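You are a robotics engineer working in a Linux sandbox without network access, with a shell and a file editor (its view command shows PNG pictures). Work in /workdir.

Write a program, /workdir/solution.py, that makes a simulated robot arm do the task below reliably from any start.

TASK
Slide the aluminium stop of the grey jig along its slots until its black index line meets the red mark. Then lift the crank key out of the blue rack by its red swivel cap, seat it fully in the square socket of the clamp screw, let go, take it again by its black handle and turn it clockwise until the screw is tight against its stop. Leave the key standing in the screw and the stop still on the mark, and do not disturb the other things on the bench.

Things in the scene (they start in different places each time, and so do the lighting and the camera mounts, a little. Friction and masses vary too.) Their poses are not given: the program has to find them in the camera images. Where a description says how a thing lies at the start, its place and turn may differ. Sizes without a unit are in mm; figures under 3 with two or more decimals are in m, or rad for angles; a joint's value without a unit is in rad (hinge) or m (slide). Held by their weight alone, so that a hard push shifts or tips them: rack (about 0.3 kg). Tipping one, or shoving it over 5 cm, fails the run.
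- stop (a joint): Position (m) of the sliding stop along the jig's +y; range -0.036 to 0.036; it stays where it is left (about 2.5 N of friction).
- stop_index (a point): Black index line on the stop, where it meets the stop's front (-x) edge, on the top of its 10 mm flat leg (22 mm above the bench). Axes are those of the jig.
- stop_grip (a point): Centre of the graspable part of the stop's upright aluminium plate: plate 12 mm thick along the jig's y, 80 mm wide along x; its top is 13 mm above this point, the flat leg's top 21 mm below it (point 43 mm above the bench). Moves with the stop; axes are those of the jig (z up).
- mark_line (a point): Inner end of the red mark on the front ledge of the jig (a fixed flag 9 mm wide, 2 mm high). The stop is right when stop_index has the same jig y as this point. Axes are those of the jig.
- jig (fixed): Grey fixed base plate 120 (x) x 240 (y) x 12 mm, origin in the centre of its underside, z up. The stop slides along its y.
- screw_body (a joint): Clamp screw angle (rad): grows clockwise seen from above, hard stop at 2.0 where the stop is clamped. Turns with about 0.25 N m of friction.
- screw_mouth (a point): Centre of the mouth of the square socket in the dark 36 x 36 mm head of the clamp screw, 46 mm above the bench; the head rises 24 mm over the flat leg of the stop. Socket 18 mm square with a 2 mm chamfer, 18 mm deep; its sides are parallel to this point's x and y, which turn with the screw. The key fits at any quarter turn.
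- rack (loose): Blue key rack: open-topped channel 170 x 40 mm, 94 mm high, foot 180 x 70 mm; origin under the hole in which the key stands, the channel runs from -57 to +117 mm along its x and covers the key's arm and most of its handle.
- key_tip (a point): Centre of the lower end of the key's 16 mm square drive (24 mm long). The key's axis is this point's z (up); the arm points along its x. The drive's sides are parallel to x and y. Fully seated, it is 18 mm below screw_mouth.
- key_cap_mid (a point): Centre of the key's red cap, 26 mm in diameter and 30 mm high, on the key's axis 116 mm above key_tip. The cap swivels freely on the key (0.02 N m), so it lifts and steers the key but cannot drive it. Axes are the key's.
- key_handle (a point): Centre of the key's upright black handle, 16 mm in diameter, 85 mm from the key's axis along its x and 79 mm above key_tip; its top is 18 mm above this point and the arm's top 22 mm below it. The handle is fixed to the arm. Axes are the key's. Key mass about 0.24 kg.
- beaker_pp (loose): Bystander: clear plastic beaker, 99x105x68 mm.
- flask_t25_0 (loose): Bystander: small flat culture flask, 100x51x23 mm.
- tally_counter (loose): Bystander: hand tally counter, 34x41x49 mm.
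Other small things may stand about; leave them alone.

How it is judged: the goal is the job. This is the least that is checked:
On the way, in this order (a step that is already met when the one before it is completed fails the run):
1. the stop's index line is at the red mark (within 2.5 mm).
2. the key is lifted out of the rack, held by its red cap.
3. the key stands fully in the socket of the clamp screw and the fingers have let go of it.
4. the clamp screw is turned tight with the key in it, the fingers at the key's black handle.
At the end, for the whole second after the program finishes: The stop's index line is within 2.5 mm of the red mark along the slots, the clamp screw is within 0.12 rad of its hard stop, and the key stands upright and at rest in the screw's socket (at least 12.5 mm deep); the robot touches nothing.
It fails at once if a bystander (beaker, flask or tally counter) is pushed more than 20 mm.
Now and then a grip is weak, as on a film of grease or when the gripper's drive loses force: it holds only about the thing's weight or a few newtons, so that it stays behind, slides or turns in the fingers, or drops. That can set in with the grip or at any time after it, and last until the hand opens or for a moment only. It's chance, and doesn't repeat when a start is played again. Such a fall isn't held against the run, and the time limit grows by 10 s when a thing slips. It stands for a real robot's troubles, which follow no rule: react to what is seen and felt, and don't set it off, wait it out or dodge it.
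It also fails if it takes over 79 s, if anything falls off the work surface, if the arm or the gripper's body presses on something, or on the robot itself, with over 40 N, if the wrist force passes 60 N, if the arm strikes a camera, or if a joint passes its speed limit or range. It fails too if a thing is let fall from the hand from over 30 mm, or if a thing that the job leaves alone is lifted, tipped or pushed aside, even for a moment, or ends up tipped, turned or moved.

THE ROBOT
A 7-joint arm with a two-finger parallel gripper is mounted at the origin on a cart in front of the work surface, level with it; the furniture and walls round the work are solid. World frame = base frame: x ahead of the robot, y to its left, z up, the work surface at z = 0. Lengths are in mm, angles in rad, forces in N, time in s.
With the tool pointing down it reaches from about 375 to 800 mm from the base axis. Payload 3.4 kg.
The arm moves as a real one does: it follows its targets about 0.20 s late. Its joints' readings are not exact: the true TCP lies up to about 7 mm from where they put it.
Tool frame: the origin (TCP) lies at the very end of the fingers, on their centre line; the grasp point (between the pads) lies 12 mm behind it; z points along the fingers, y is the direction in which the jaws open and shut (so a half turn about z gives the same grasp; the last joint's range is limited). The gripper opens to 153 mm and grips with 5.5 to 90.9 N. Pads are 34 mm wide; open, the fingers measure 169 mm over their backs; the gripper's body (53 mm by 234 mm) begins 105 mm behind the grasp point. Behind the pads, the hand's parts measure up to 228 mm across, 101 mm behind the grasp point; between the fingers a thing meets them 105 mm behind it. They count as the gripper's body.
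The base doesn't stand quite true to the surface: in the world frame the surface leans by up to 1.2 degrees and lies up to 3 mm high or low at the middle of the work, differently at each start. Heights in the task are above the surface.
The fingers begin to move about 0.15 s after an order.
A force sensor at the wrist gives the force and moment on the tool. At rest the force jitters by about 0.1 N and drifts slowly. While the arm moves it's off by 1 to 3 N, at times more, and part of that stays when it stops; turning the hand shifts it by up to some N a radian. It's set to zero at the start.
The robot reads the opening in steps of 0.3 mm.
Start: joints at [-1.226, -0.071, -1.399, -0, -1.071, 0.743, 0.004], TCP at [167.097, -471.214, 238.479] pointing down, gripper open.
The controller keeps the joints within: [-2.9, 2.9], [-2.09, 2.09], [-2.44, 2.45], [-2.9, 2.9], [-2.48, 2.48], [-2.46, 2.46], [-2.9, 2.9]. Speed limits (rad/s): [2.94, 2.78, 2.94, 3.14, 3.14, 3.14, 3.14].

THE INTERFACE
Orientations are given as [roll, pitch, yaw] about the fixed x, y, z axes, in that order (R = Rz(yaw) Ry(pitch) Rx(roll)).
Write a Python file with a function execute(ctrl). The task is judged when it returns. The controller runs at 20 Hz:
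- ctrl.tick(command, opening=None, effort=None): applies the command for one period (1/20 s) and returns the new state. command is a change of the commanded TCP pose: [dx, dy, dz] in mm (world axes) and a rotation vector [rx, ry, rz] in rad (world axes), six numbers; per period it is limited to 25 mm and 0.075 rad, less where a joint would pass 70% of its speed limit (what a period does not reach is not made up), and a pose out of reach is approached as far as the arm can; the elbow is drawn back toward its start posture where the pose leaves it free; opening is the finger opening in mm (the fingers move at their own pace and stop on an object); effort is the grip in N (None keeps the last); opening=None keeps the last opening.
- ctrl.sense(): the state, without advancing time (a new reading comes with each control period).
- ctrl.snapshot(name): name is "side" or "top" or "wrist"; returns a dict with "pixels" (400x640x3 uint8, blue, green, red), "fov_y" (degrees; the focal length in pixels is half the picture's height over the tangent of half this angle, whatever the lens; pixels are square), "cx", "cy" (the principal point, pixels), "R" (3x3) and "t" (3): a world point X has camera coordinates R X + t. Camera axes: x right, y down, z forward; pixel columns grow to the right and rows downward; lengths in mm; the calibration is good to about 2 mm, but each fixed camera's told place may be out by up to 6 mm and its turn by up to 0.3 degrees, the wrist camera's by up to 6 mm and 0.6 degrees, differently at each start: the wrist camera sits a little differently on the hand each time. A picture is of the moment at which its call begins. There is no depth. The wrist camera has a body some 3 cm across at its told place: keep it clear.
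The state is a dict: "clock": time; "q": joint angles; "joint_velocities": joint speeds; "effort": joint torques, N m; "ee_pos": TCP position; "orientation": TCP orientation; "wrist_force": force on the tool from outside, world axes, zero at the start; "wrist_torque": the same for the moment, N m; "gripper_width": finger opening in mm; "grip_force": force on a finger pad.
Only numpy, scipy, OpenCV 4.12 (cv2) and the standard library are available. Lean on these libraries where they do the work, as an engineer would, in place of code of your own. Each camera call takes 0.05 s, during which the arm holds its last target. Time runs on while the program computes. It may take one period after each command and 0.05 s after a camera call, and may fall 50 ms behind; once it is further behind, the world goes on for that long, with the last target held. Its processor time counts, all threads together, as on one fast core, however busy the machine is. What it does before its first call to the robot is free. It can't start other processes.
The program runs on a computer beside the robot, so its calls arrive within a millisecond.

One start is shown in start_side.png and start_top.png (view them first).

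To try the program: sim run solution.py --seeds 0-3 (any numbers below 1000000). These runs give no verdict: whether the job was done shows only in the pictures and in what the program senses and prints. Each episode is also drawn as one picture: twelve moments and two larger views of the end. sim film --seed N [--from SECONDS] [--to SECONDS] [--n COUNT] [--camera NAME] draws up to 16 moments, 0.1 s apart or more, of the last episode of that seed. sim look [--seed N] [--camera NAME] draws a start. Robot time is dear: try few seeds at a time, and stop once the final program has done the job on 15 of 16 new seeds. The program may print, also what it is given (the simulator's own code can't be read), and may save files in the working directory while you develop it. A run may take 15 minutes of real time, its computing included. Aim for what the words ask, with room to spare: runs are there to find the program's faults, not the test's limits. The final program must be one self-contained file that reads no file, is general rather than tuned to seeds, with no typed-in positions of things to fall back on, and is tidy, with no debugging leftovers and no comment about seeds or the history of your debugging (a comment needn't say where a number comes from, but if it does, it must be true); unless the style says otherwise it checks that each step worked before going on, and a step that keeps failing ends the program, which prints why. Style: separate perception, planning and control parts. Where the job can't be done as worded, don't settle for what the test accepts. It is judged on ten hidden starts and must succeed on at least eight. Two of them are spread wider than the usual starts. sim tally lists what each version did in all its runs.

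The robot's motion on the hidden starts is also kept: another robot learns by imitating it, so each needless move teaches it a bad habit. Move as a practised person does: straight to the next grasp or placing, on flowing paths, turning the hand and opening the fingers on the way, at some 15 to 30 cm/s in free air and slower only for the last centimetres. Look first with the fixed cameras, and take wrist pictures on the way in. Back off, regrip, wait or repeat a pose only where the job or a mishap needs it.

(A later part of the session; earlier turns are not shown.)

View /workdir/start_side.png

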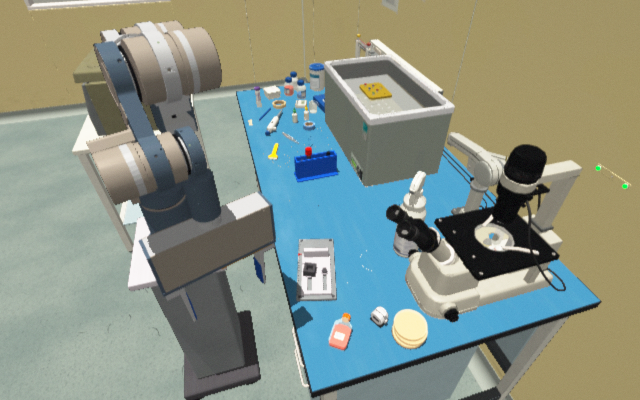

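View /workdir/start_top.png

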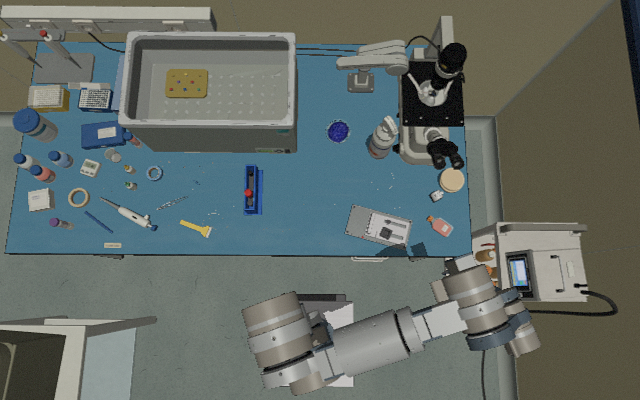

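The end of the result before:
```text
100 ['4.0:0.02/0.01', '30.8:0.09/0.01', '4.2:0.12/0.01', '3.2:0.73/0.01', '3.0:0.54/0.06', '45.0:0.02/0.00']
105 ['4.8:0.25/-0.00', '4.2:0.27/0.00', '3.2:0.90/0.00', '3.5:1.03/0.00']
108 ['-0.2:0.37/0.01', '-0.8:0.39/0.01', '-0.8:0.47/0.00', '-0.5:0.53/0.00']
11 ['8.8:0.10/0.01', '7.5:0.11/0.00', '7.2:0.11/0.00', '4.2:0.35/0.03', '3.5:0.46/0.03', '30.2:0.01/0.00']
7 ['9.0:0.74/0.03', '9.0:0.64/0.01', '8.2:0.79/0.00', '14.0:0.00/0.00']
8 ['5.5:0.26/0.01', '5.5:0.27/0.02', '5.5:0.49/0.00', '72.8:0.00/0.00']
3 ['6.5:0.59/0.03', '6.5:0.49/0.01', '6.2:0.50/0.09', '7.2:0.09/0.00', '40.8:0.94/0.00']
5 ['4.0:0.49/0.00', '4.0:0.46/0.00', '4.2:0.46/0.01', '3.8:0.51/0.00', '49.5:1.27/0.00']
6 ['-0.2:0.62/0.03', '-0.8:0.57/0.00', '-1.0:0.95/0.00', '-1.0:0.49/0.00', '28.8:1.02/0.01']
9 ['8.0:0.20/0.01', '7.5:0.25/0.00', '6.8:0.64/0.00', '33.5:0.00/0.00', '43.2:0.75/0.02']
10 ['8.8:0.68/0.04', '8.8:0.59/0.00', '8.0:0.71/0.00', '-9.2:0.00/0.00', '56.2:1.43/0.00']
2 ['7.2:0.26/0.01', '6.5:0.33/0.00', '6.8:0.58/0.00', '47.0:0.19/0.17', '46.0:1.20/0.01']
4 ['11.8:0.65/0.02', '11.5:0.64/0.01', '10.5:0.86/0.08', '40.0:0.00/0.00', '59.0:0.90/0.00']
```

```bash
cd /workdir && sed -n 118,150p solution.py; sed -n '/^def key_shift/,/^def jig_pose/p' solution.py; md5sum solution.py
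```

```bash
cd /workdir && sim run solution.py --seeds 200-207 | grep -v drawn
```

```text
INDEX_TO_PLATE = 30.0  # from the stop's index line to the middle of its upright plate
PLATE_THICKNESS = 12.0

CAP_HEIGHT, CAP_TOP, CAP_DIAMETER = 116.0, 131.0, 26.0  # heights above the key's tip
HANDLE_RADIUS, HANDLE_HEIGHT, HANDLE_DIAMETER = 85.0, 79.0, 16.0
CAP = Solid(cylinder(13.6, (108, CAP_TOP)), is_red)
ARM = np.vstack([box((-28, 95), (-9.8, 9.8), (50, 55)), box((-28, 95), (-7.8, 7.8), (48, 57))])
HANDLE = cylinder(8, (57, 97), HANDLE_RADIUS)
KEY = [
    CAP,
    Solid(box((-7.6, 7.6), (-7.6, 7.6), (0, 24)), is_grey),  # drive
    Solid(cylinder(10, (57, 75), -28), is_grey),  # counterweight
    Solid(ARM, is_grey), Solid(HANDLE, is_grey),  # as they show against the bench and the rack
    Solid(ARM, darkness), Solid(HANDLE, darkness),  # as they show against the jig
]
KEY_POINTS = np.array([(0, 0, 0), (0, 0, CAP_HEIGHT), (HANDLE_RADIUS, 0, HANDLE_HEIGHT)])

RACK_HEIGHT = 94.0
KEY_IN_RACK = frame((0, 0, 6))
RACK = [Solid(box((-57, 117), (-20, 20), (0, RACK_HEIGHT)), is_navy),
        Solid(box((-60, 120), (-35, 35), (0, 8)), is_navy)]


def leg_end(index):
    """The end of the stop's flat leg in the jig's frame; it can overhang the plate's outline."""
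    return box((-46, 46), (index - 116, index - 108), (12, 22))


def pad_solids(opening):
    return [Solid(box((-15.5, 15.5), (s * opening / 2, s * (opening / 2 + 3)), (3, 63)), is_navy)
            for s in (1, -1)]


def key_shift(one, other):
    """How far apart two poses of the key are, at its tip, cap or handle."""
    return abs(apply(one, KEY_POINTS) - apply(other, KEY_POINTS)).max()


def measure_hold(view, hold):
    """The key's frame in the hand, given the earlier estimate; None if the key cannot be made out."""
    def fit(guess, freedom=1.0, reaches=(7, 3, 2)):
        pivot = view.hand @ frame(apply(guess, CAP_HEIGHT * UP))
        spread = freedom * np.array([2, 0.5, 2, 0.004, 0.03, 0.04])
        key, support = fit_pose(view, view.hand @ guess, KEY, spread, reaches, pivot, 2.0)
        return Fit(relative(view.hand, key), support[0], support[1], support[0] + support.sum())

    unmoved, near = fit(hold, 0.02, (2,)), fit(hold)
    if near.cap >= 30 and key_shift(near.hold, hold) < 2.5:
        return near.hold if near.drive >= 6 else hold  # only a sight of the drive improves on what is known
    slid = [fit(hold @ frame(slide * UP), reaches=(6, 3)) for slide in (-22, -11, 11, 22)]
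    moved = fit(max([near, *slid], key=lambda found: found.score).hold)
    if moved.cap >= 12 and moved.score > unmoved.score + 30:
        return moved.hold
    return hold if unmoved.cap >= 25 else None


class Scene:
    """What is known of the things on the bench, kept up to date from wrist pictures."""

    def __init__(self, ctrl):
        self.ctrl = ctrl
        top, wrist, state = View(ctrl.snapshot("top")), View(ctrl.snapshot("wrist")), ctrl.sense()
        self.jig, self.rack = find_jig(top), find_rack(top)
        self.key = self.rack @ KEY_IN_RACK
        self.told_mount = wrist.from_world @ sensed_hand(state)
        self.mount = calibrate_mount(wrist, state)
        self.marks, self.index = [], None
        self.screw_angles = []
        self.mouth = apply(self.jig, SCREW_MOUTH)

    @property
    def mark(self):
        return np.median(self.marks)

    @property
    def screw_angle(self):
        return np.median(self.screw_angles)

    def look(self):
        """Take a wrist picture, with the camera's place corrected and the hand masked out."""
        opening = self.ctrl.sense()["gripper_width"]
        view = View(self.ctrl.snapshot("wrist"))
        view.hand = relative(view.from_world, self.told_mount)
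        view.from_world = self.mount @ np.linalg.inv(view.hand)
        view.hide(view.hand, hand_hulls(opening))
        return view

    def update_jig(self, view, spread=3.0):
        solids, reaches = [PLATE], (14, 5, 2)
        if self.screw_angles:
            head = apply(frame(SCREW_MOUTH, -self.screw_angle * UP), SCREW_HEAD.vertices)
            solids, reaches = [PLATE, Solid(head, darkness), *BOLTS], (5, 2.5, 1.5)
        if self.index is not None:
            view.hide(self.jig, [leg_end(self.index)])
        jig, support = fit_pose(view, self.jig, solids, (spread, spread, spread, 0.01, 0.01, spread / 200), reaches)
        if support[0] >= 50:
            self.jig, self.mouth = jig, apply(jig, SCREW_MOUTH)
        return support[0] >= 50

    def update_socket(self, view):
        if self.update_jig(view):
            self.mouth = fit_screw_head(view, self.jig, self.screw_angle, 0.5)[0][:3, 3]

    def read_scale(self, view):
        """Note the mark and the index line; true if the line was seen."""
        mark, index = read_mark(view, self.jig), read_index(view, self.jig, self.index)
        if mark is not None:
            self.marks.append(mark)
        if index is not None:
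            self.index = index
        return index is not None

    def study_jig(self, view):
        """Measure the jig, its mark, the stop and the screw; true once all of them are known."""
        if self.update_jig(view, 3.0 if self.screw_angles else 10.0):
            self.read_scale(view)
            angle = self.screw_angle if self.screw_angles else find_screw_angle(view, self.jig)
            head, support = fit_screw_head(view, self.jig, angle, 1.0)
            if support >= 40:
                self.screw_angles.append(angle + wrap(-yaw_of(relative(self.jig, head)) - angle))
        return bool(self.marks and self.screw_angles) and self.index is not None

    def update_key_in_rack(self, view, disturbed):
        """Measure the rack and the cap over it; true if both are there.

        A key that has been disturbed may stand higher, beside its hole.
        """
        def fit_cap(height_spread):
            return fit_pose(view, home, [CAP], (3, 3, height_spread, 1e-3, 1e-3, 1e-3),
                            (6 + round(height_spread), 4, 2), spacing=2.0)

        level = self.jig[2, 3]  # of the bench
        feet = [view.on_level(blob, level + CAP_TOP - 5) * (1, 1, 0) + level * UP for blob in view.red_blobs(150)]
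        misses = [np.linalg.norm(foot - self.rack[:3, 3]) for foot in feet]
        if min(misses, default=np.inf) > 35:
            return False
        rack, support = fit_pose(view, frame(feet[np.argmin(misses)], yaw_of(self.rack) * UP), RACK,
                                 (1.5, 1.5, 1, 0.003, 0.003, 0.03), (6, 3, 2), spacing=4.0)
        if support.sum() < 40:
            return False
        home = rack @ KEY_IN_RACK
        perched = disturbed and relative(home, fit_cap(10.0)[0])[2, 3] > 8
        key, support = fit_cap(10.0 if perched else 0.5)
        if support[0] < 15:
            return False
        self.rack, self.key = rack, key
        return True

    def seated_key(self, yaw):
        return frame(self.mouth - SOCKET_DEPTH * UP, yaw * UP)

    def update_key_in_socket(self, view, yaw):
        """True if the key stands in the socket, with its arm toward about `yaw`."""
        seated = self.seated_key(yaw)
        key, support = fit_pose(view, seated, KEY, (1, 1, 1.5, 0.03, 0.03, 0.06), (8, 4, 2), spacing=2.0)
        if support[0] < 20 or key[2, 2] < np.cos(0.14):
            return False
        self.key = key
        return True

    def update_handle(self, view, yaw):
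        """Find which way the seated key points, near `yaw`."""
        self.key = self.seated_key(yaw + find_handle(view, self.seated_key(yaw)))


# ====================================================================== planning

TRAVEL_HEIGHT = 175.0  # of the TCP over the bench: clear of the cap of a key in the rack or the socket
STOP_LEAN = 0.25  # keeps the camera back from the furniture and shows it the jig's front ledge
HAND_OUTLINE = np.array([(27, 117), (27, -117), (-27, 117), (-27, -117), (92, 22), (84, 38), (84, 6)], float)
OVERRUN = 0.2  # the hand turns on by about this much while the force builds up at the screw's stop
NEAREST_REACH, ROOMY_REACH, WRIST_RANGE = 375.0, 630.0, 2.65

# The hand's heading less the direction of the key's arm; these leave the drive in the camera's sight.
CAP_GRIP_ANGLES = np.radians([60, 75, 90, 100, -70, -80, -90, -100])

KeyPlan = namedtuple("KeyPlan", "grip_angle socket_yaw")


def jig_pose(jig, x, y, z):
59a0fe4c6b1257637513b786f046a730  solution.py
```

```text
seed 200: ran (21.37 s, 0.12 s of it while the program computed)
  peaks (forces smoothed over 0.04 s; joint_speed as a share of its limit): {'wrist_N': 16.9, 'joint_speed': 0.41}
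  printed:
    Done: the stop is on the mark and the screw is tight.
seed 201: ran (22.62 s, 0.12 s of it while the program computed)
  peaks (forces smoothed over 0.04 s; joint_speed as a share of its limit): {'wrist_N': 11.76, 'joint_speed': 0.5}
  printed:
    Done: the stop is on the mark and the screw is tight.
seed 202: ran (21.87 s, 0.12 s of it while the program computed)
  peaks (forces smoothed over 0.04 s; joint_speed as a share of its limit): {'wrist_N': 12.52, 'joint_speed': 0.37}
  printed:
    Done: the stop is on the mark and the screw is tight.
seed 203: ran (22.92 s, 0.12 s of it while the program computed)
  peaks (forces smoothed over 0.04 s; joint_speed as a share of its limit): {'wrist_N': 12.58, 'joint_speed': 0.56}
  printed:
    Done: the stop is on the mark and the screw is tight.
seed 204: ran (22.92 s, 0.12 s of it while the program computed)
  peaks (forces smoothed over 0.04 s; joint_speed as a share of its limit): {'wrist_N': 12.48, 'joint_speed': 0.57}
  printed:
    Done: the stop is on the mark and the screw is tight.
seed 205: ran (22.71 s, 0.11 s of it while the program computed)
  peaks (forces smoothed over 0.04 s; joint_speed as a share of its limit): {'wrist_N': 13.19, 'joint_speed': 0.52}
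  printed:
    Done: the stop is on the mark and the screw is tight.
seed 206: ran (23.96 s, 0.11 s of it while the program computed)
  peaks (forces smoothed over 0.04 s; joint_speed as a share of its limit): {'wrist_N': 12.57, 'joint_speed': 0.56}
  printed:
    Done: the stop is on the mark and the screw is tight.
seed 207: ran (21.52 s, 0.12 s of it while the program computed)
  peaks (forces smoothed over 0.04 s; joint_speed as a share of its limit): {'wrist_N': 12.49, 'joint_speed': 0.44}
  printed:
    Done: the stop is on the mark and the screw is tight.
8 run
```

```bash
cd /workdir && sim run solution.py --seeds 208-215 | grep -v drawn; python - <<'E'
import cv2,glob,numpy as np
for name,ss in (('m.png',range(200,208)),('m2.png',range(208,216))):
    ims=[]
    for s in ss:
        im=cv2.imread(glob.glob(f'pics/film_*_{s}.png')[-1]);e=np.hstack([im[675:1020,130:470],im[700:1045,740:1100],cv2.resize(im[450:675,900:1200][20:,40:270],(387,345))]);cv2.putText(e,str(s),(5,340),0,.8,(0,255,255),2);ims.append(e)
    cv2.imwrite(name,np.vstack([np.hstack(ims[i:i+2]) for i in range(0,8,2)]))
E
```

View /workdir/m.png

View /workdir/m2.png

```text
seed 208: ran (28.11 s, 0.11 s of it while the program computed)
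  peaks (forces smoothed over 0.04 s; joint_speed as a share of its limit): {'wrist_N': 16.99, 'joint_speed': 0.41}
  printed:
    Done: the stop is on the mark and the screw is tight.
seed 209: ran (21.82 s, 0.12 s of it while the program computed)
  peaks (forces smoothed over 0.04 s; joint_speed as a share of its limit): {'wrist_N': 13.56, 'joint_speed': 0.42}
  printed:
    Done: the stop is on the mark and the screw is tight.
seed 210: ran (21.07 s, 0.12 s of it while the program computed)
  peaks (forces smoothed over 0.04 s; joint_speed as a share of its limit): {'wrist_N': 14.75, 'joint_speed': 0.4}
  printed:
    Done: the stop is on the mark and the screw is tight.
seed 211: ran (20.92 s, 0.12 s of it while the program computed)
  peaks (forces smoothed over 0.04 s; joint_speed as a share of its limit): {'wrist_N': 15.15, 'joint_speed': 0.42}
  printed:
    Done: the stop is on the mark and the screw is tight.
seed 212: ran (20.87 s, 0.12 s of it while the program computed)
  peaks (forces smoothed over 0.04 s; joint_speed as a share of its limit): {'wrist_N': 12.08, 'joint_speed': 0.41}
  printed:
    Done: the stop is on the mark and the screw is tight.
seed 213: ran (20.96 s, 0.11 s of it while the program computed)
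  peaks (forces smoothed over 0.04 s; joint_speed as a share of its limit): {'wrist_N': 11.03, 'joint_speed': 0.35}
  printed:
    Done: the stop is on the mark and the screw is tight.
seed 214: ran (25.9 s, 0.1 s of it while the program computed)
  peaks (forces smoothed over 0.04 s; joint_speed as a share of its limit): {'wrist_N': 11.97, 'joint_speed': 0.35}
  printed:
    Done: the stop is on the mark and the screw is tight.
seed 215: ran (23.17 s, 0.12 s of it while the program computed)
  peaks (forces smoothed over 0.04 s; joint_speed as a share of its limit): {'wrist_N': 12.28, 'joint_speed': 0.53}
  printed:
    Done: the stop is on the mark and the screw is tight.
8 run
```

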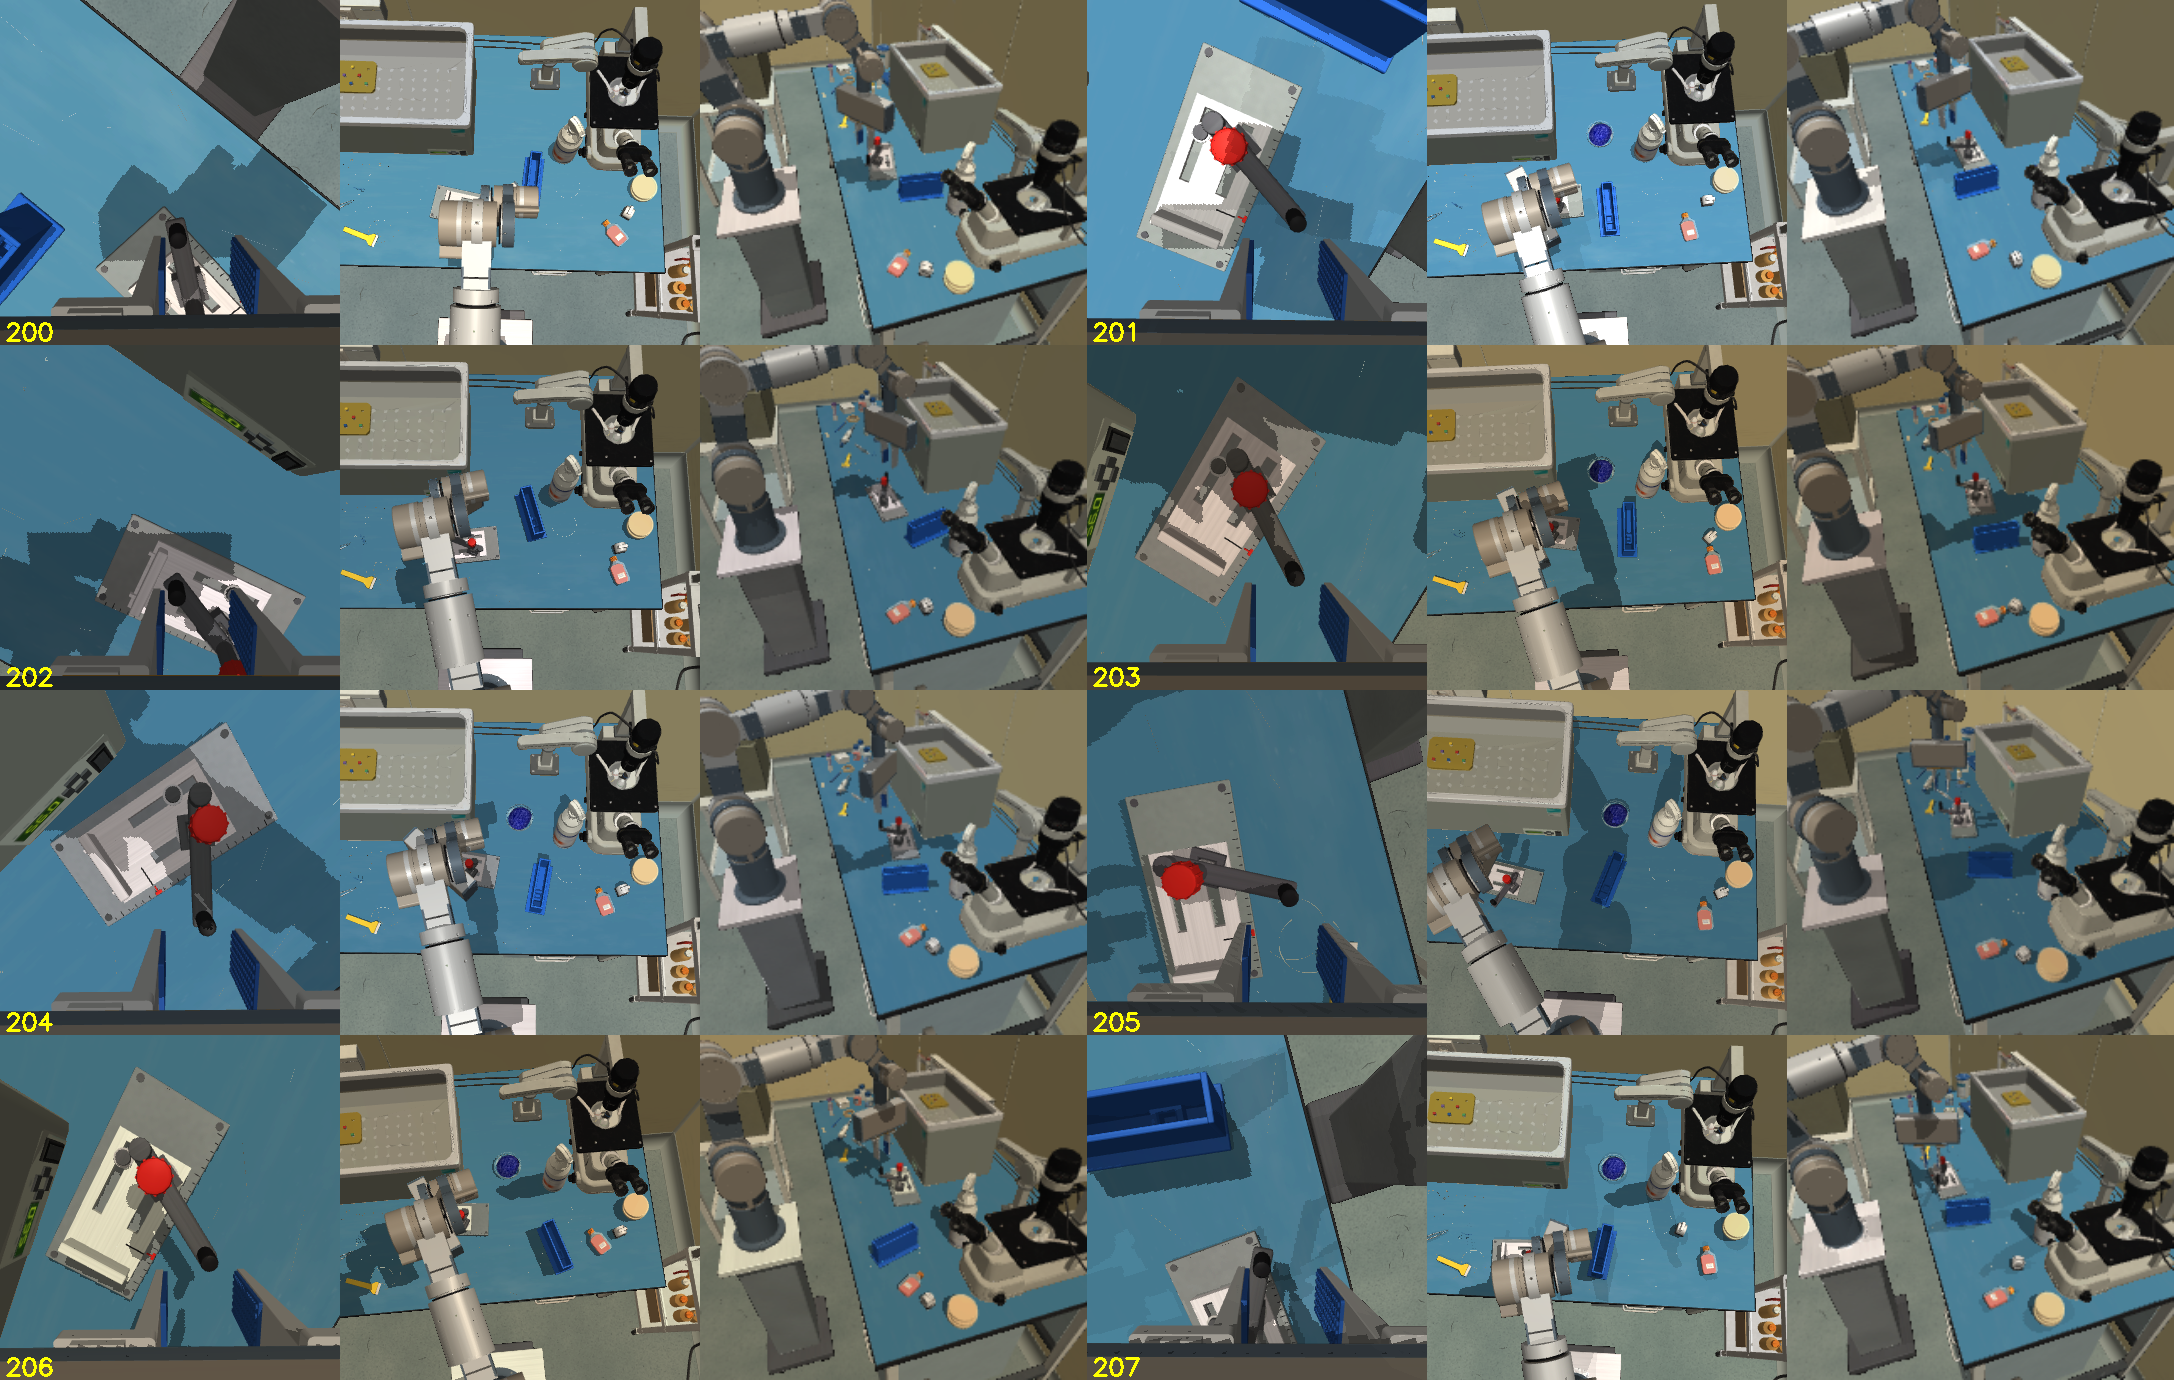

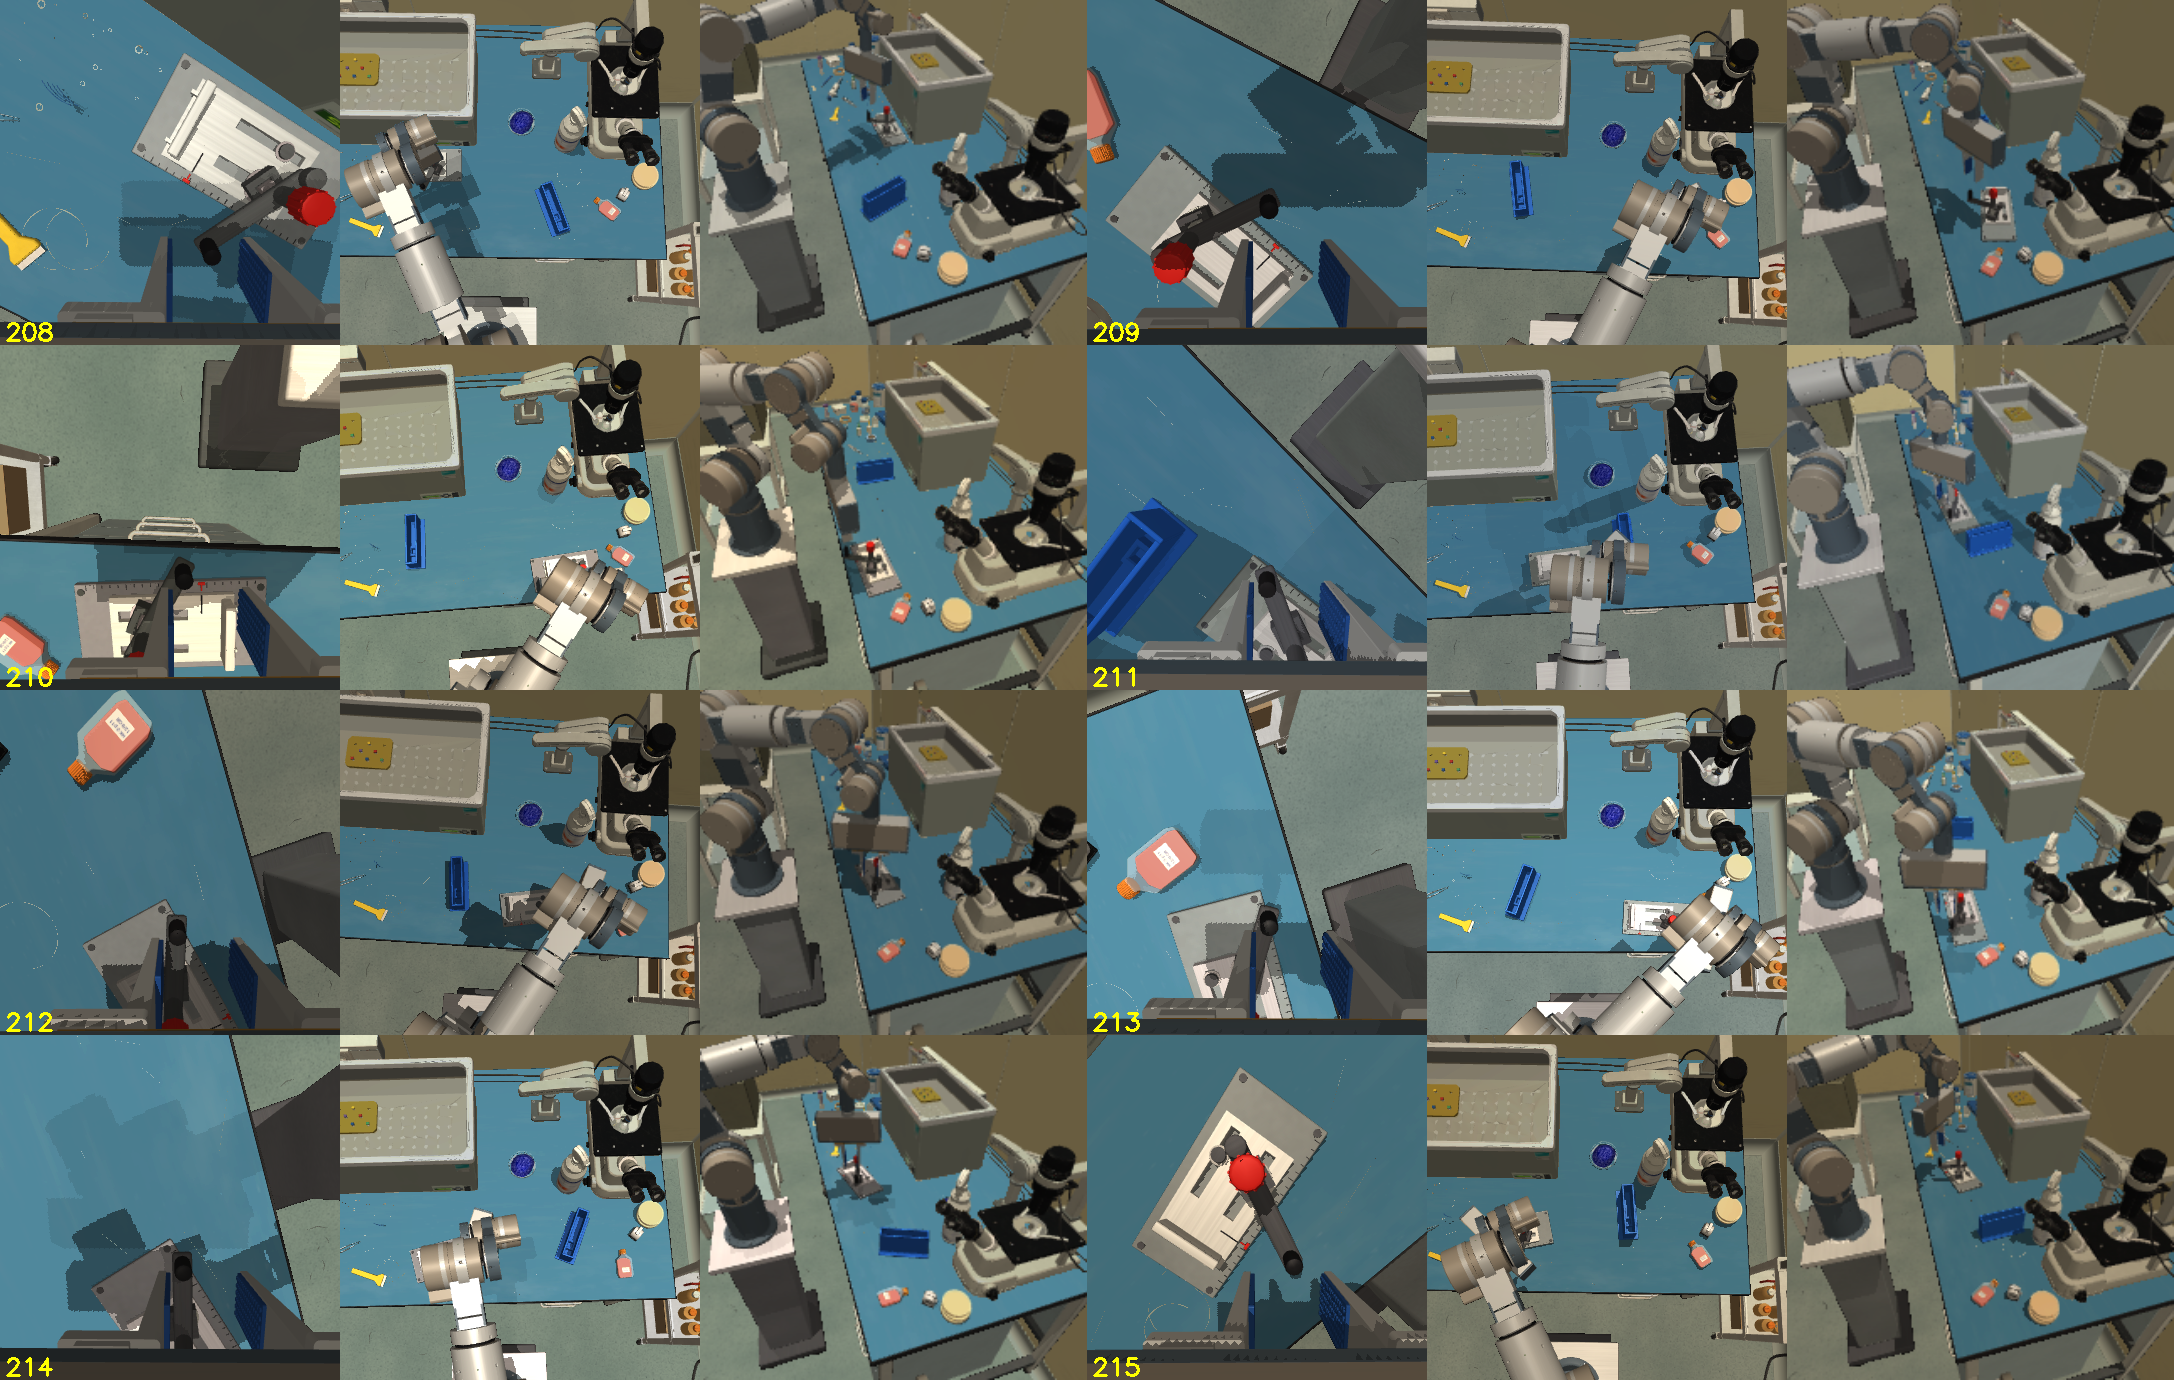

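```bash
cd /workdir && sim film --seed 208 --n 16 --camera wrist --from 2 --to 28; sim film --seed 214 --n 16 --camera wrist --from 2 --to 26; sim tally | tail -30; md5sum solution.py
```

```text
picture: /workdir/pics/part_1_208.png
picture: /workdir/pics/part_2_214.png
versions 1-5: 21 runs
version 6, dev.py: 1 runs, on seeds 0; peak wrist force 13 N, highest fall 0 mm, largest shift of a thing to be left alone 0 mm
version 7, dev.py: 2 runs, on seeds 0-1; peak wrist force 15 N, highest fall 0 mm, largest shift of a thing to be left alone 0 mm
version 8, dev.py: 6 runs, on seeds 2-7; peak wrist force 24 N, highest fall 0 mm, largest shift of a thing to be left alone 0 mm
version 9, dev.py: 6 runs, on seeds 3,5-6,8-10; peak wrist force 15 N, highest fall 0 mm, largest shift of a thing to be left alone 0 mm
version 10, dev.py: 2 runs, on seeds 7-8; peak wrist force 15 N, highest fall 0 mm, largest shift of a thing to be left alone 0 mm
version 11, dev.py: 1 runs, on seeds 11; peak wrist force 25 N, highest fall 0 mm, largest shift of a thing to be left alone 0 mm
version 12, dev.py: 1 runs, on seeds 11; peak wrist force 14 N, highest fall 0 mm, largest shift of a thing to be left alone 0 mm
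version 13, solution.py: 10 runs, on seeds 100-109; peak wrist force 21 N, highest fall 12 mm, largest shift of a thing to be left alone 0 mm
version 14, dev.py: 2 runs, on seeds 105,108; peak wrist force 14 N, highest fall 10 mm, largest shift of a thing to be left alone 0 mm
version 15, dev.py: 3 runs, on seeds 100,105,108; peak wrist force 21 N, highest fall 0 mm, largest shift of a thing to be left alone 0 mm
version 16, dev.py: 2 runs, on seeds 100,108; peak wrist force 18 N, highest fall 0 mm, largest shift of a thing to be left alone 0 mm
version 17, solution.py as it stands: 16 runs, on seeds 200-215; peak wrist force 17 N, highest fall 0 mm, largest shift of a thing to be left alone 0 mm
59a0fe4c6b1257637513b786f046a730  solution.py
```

View /workdir/pics/part_1_208.png

View /workdir/pics/part_2_214.png

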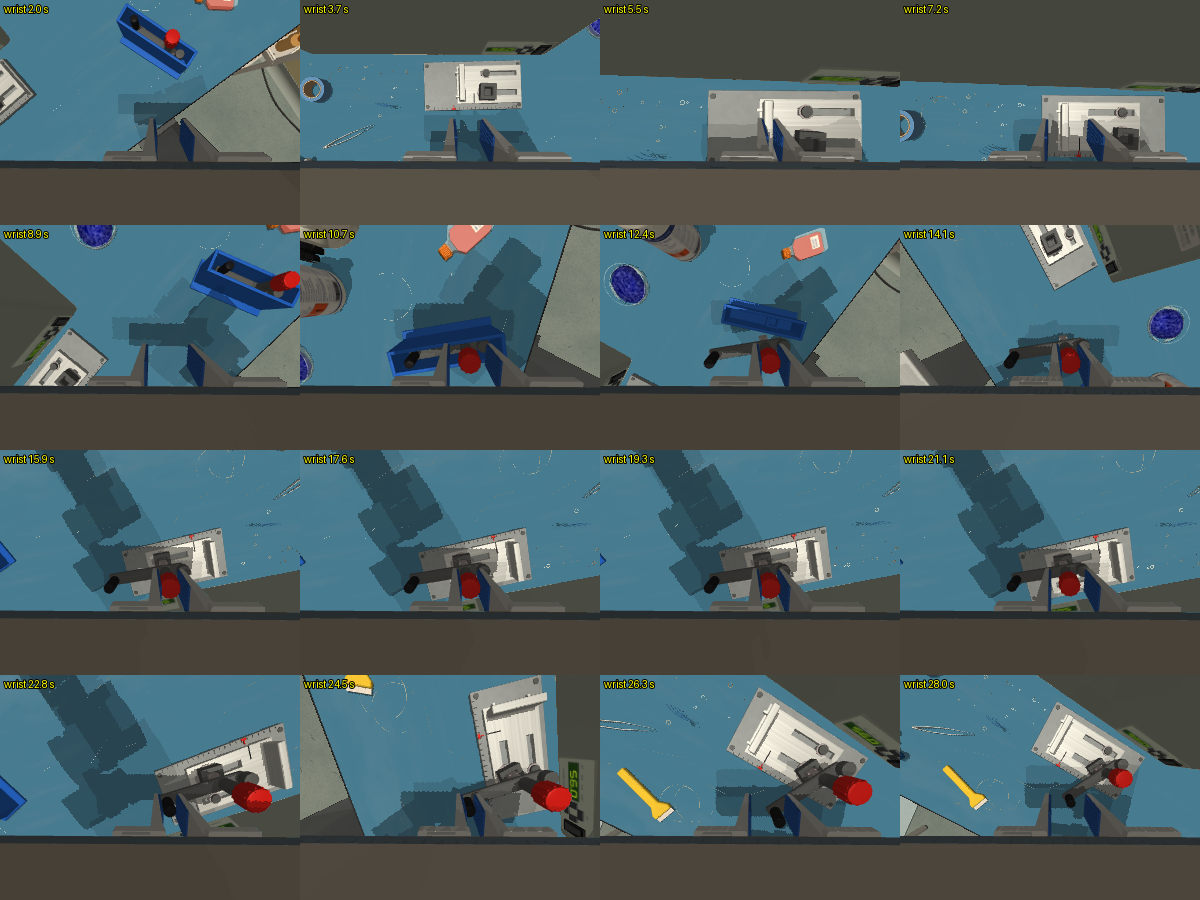

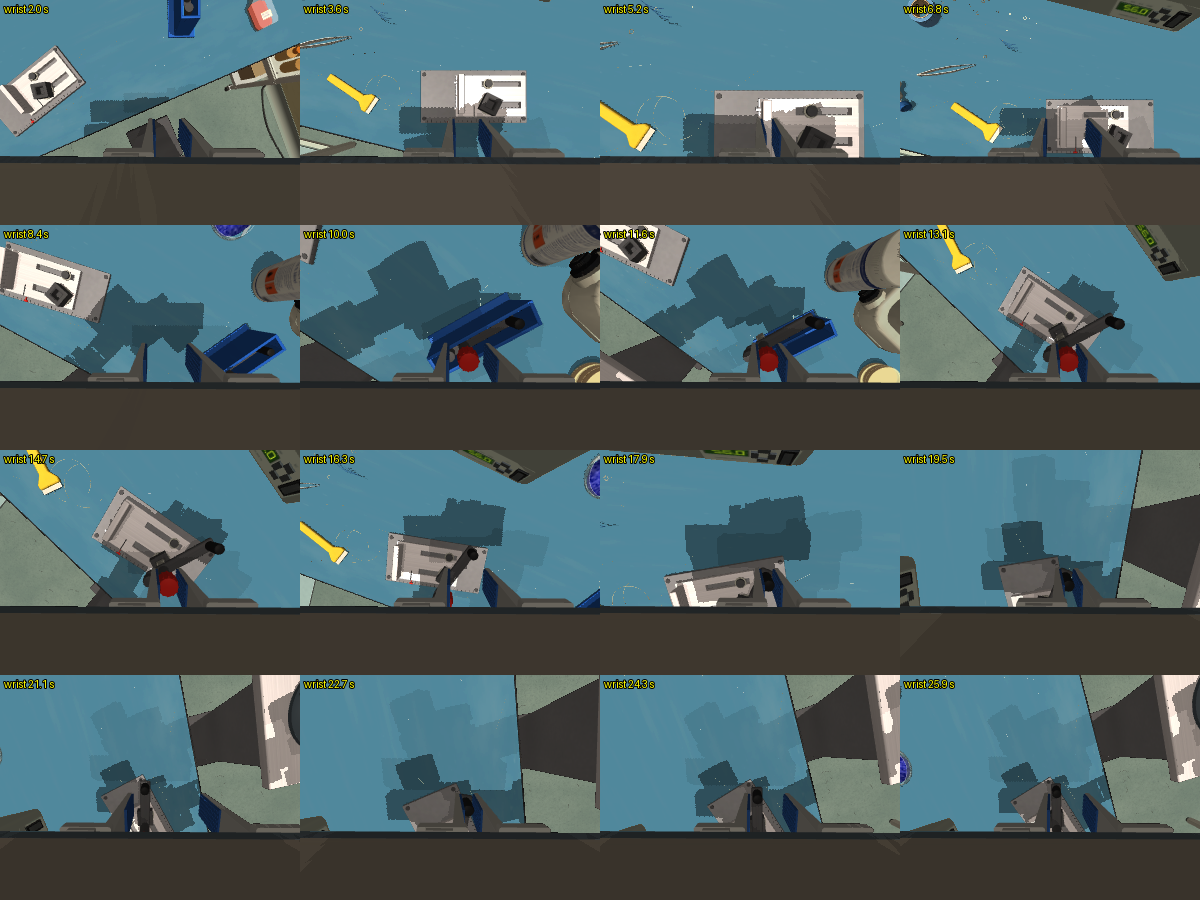

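```bash
cd /workdir && sim film --seed 214 --n 16 --camera wrist --from 19.4 --to 24.4
```

View /workdir/pics/part_3_214.png

```text
picture: /workdir/pics/part_3_214.png
```

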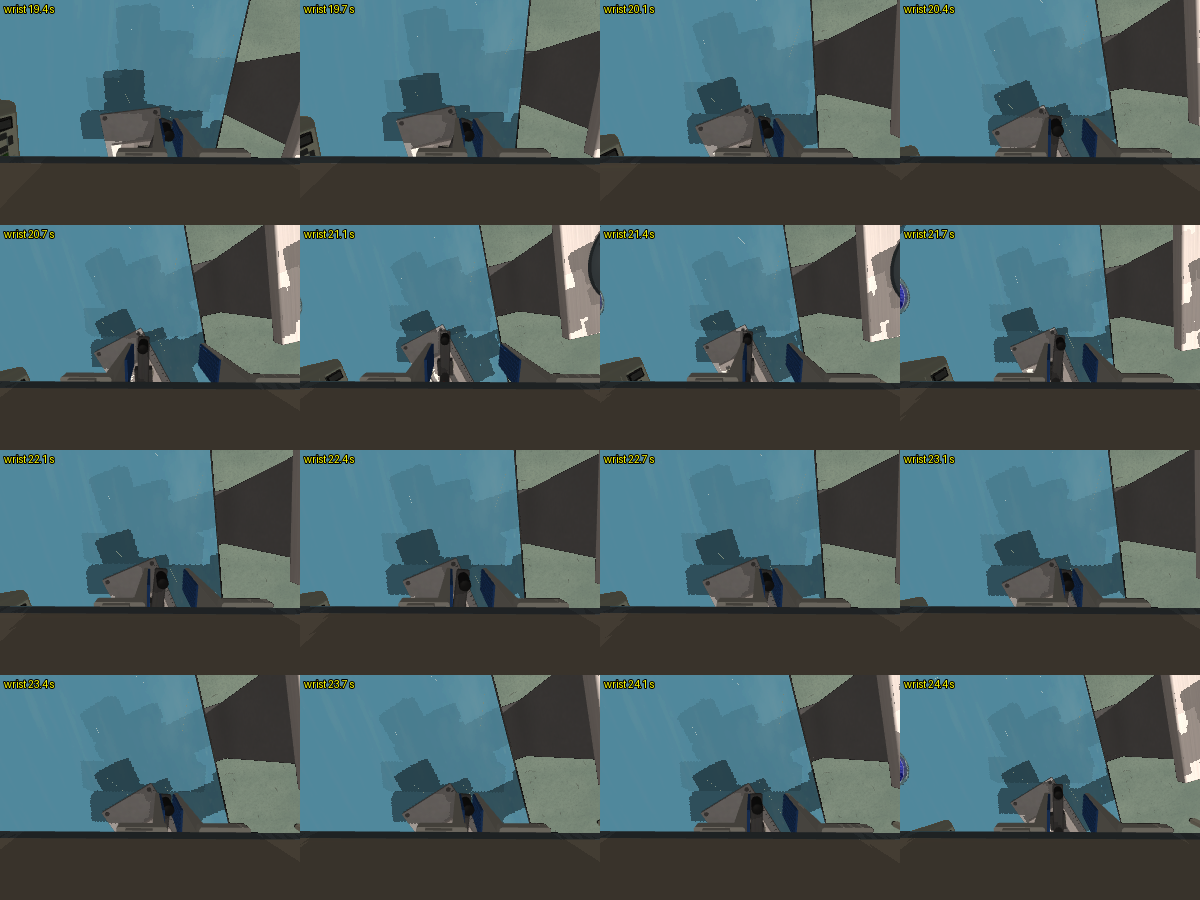

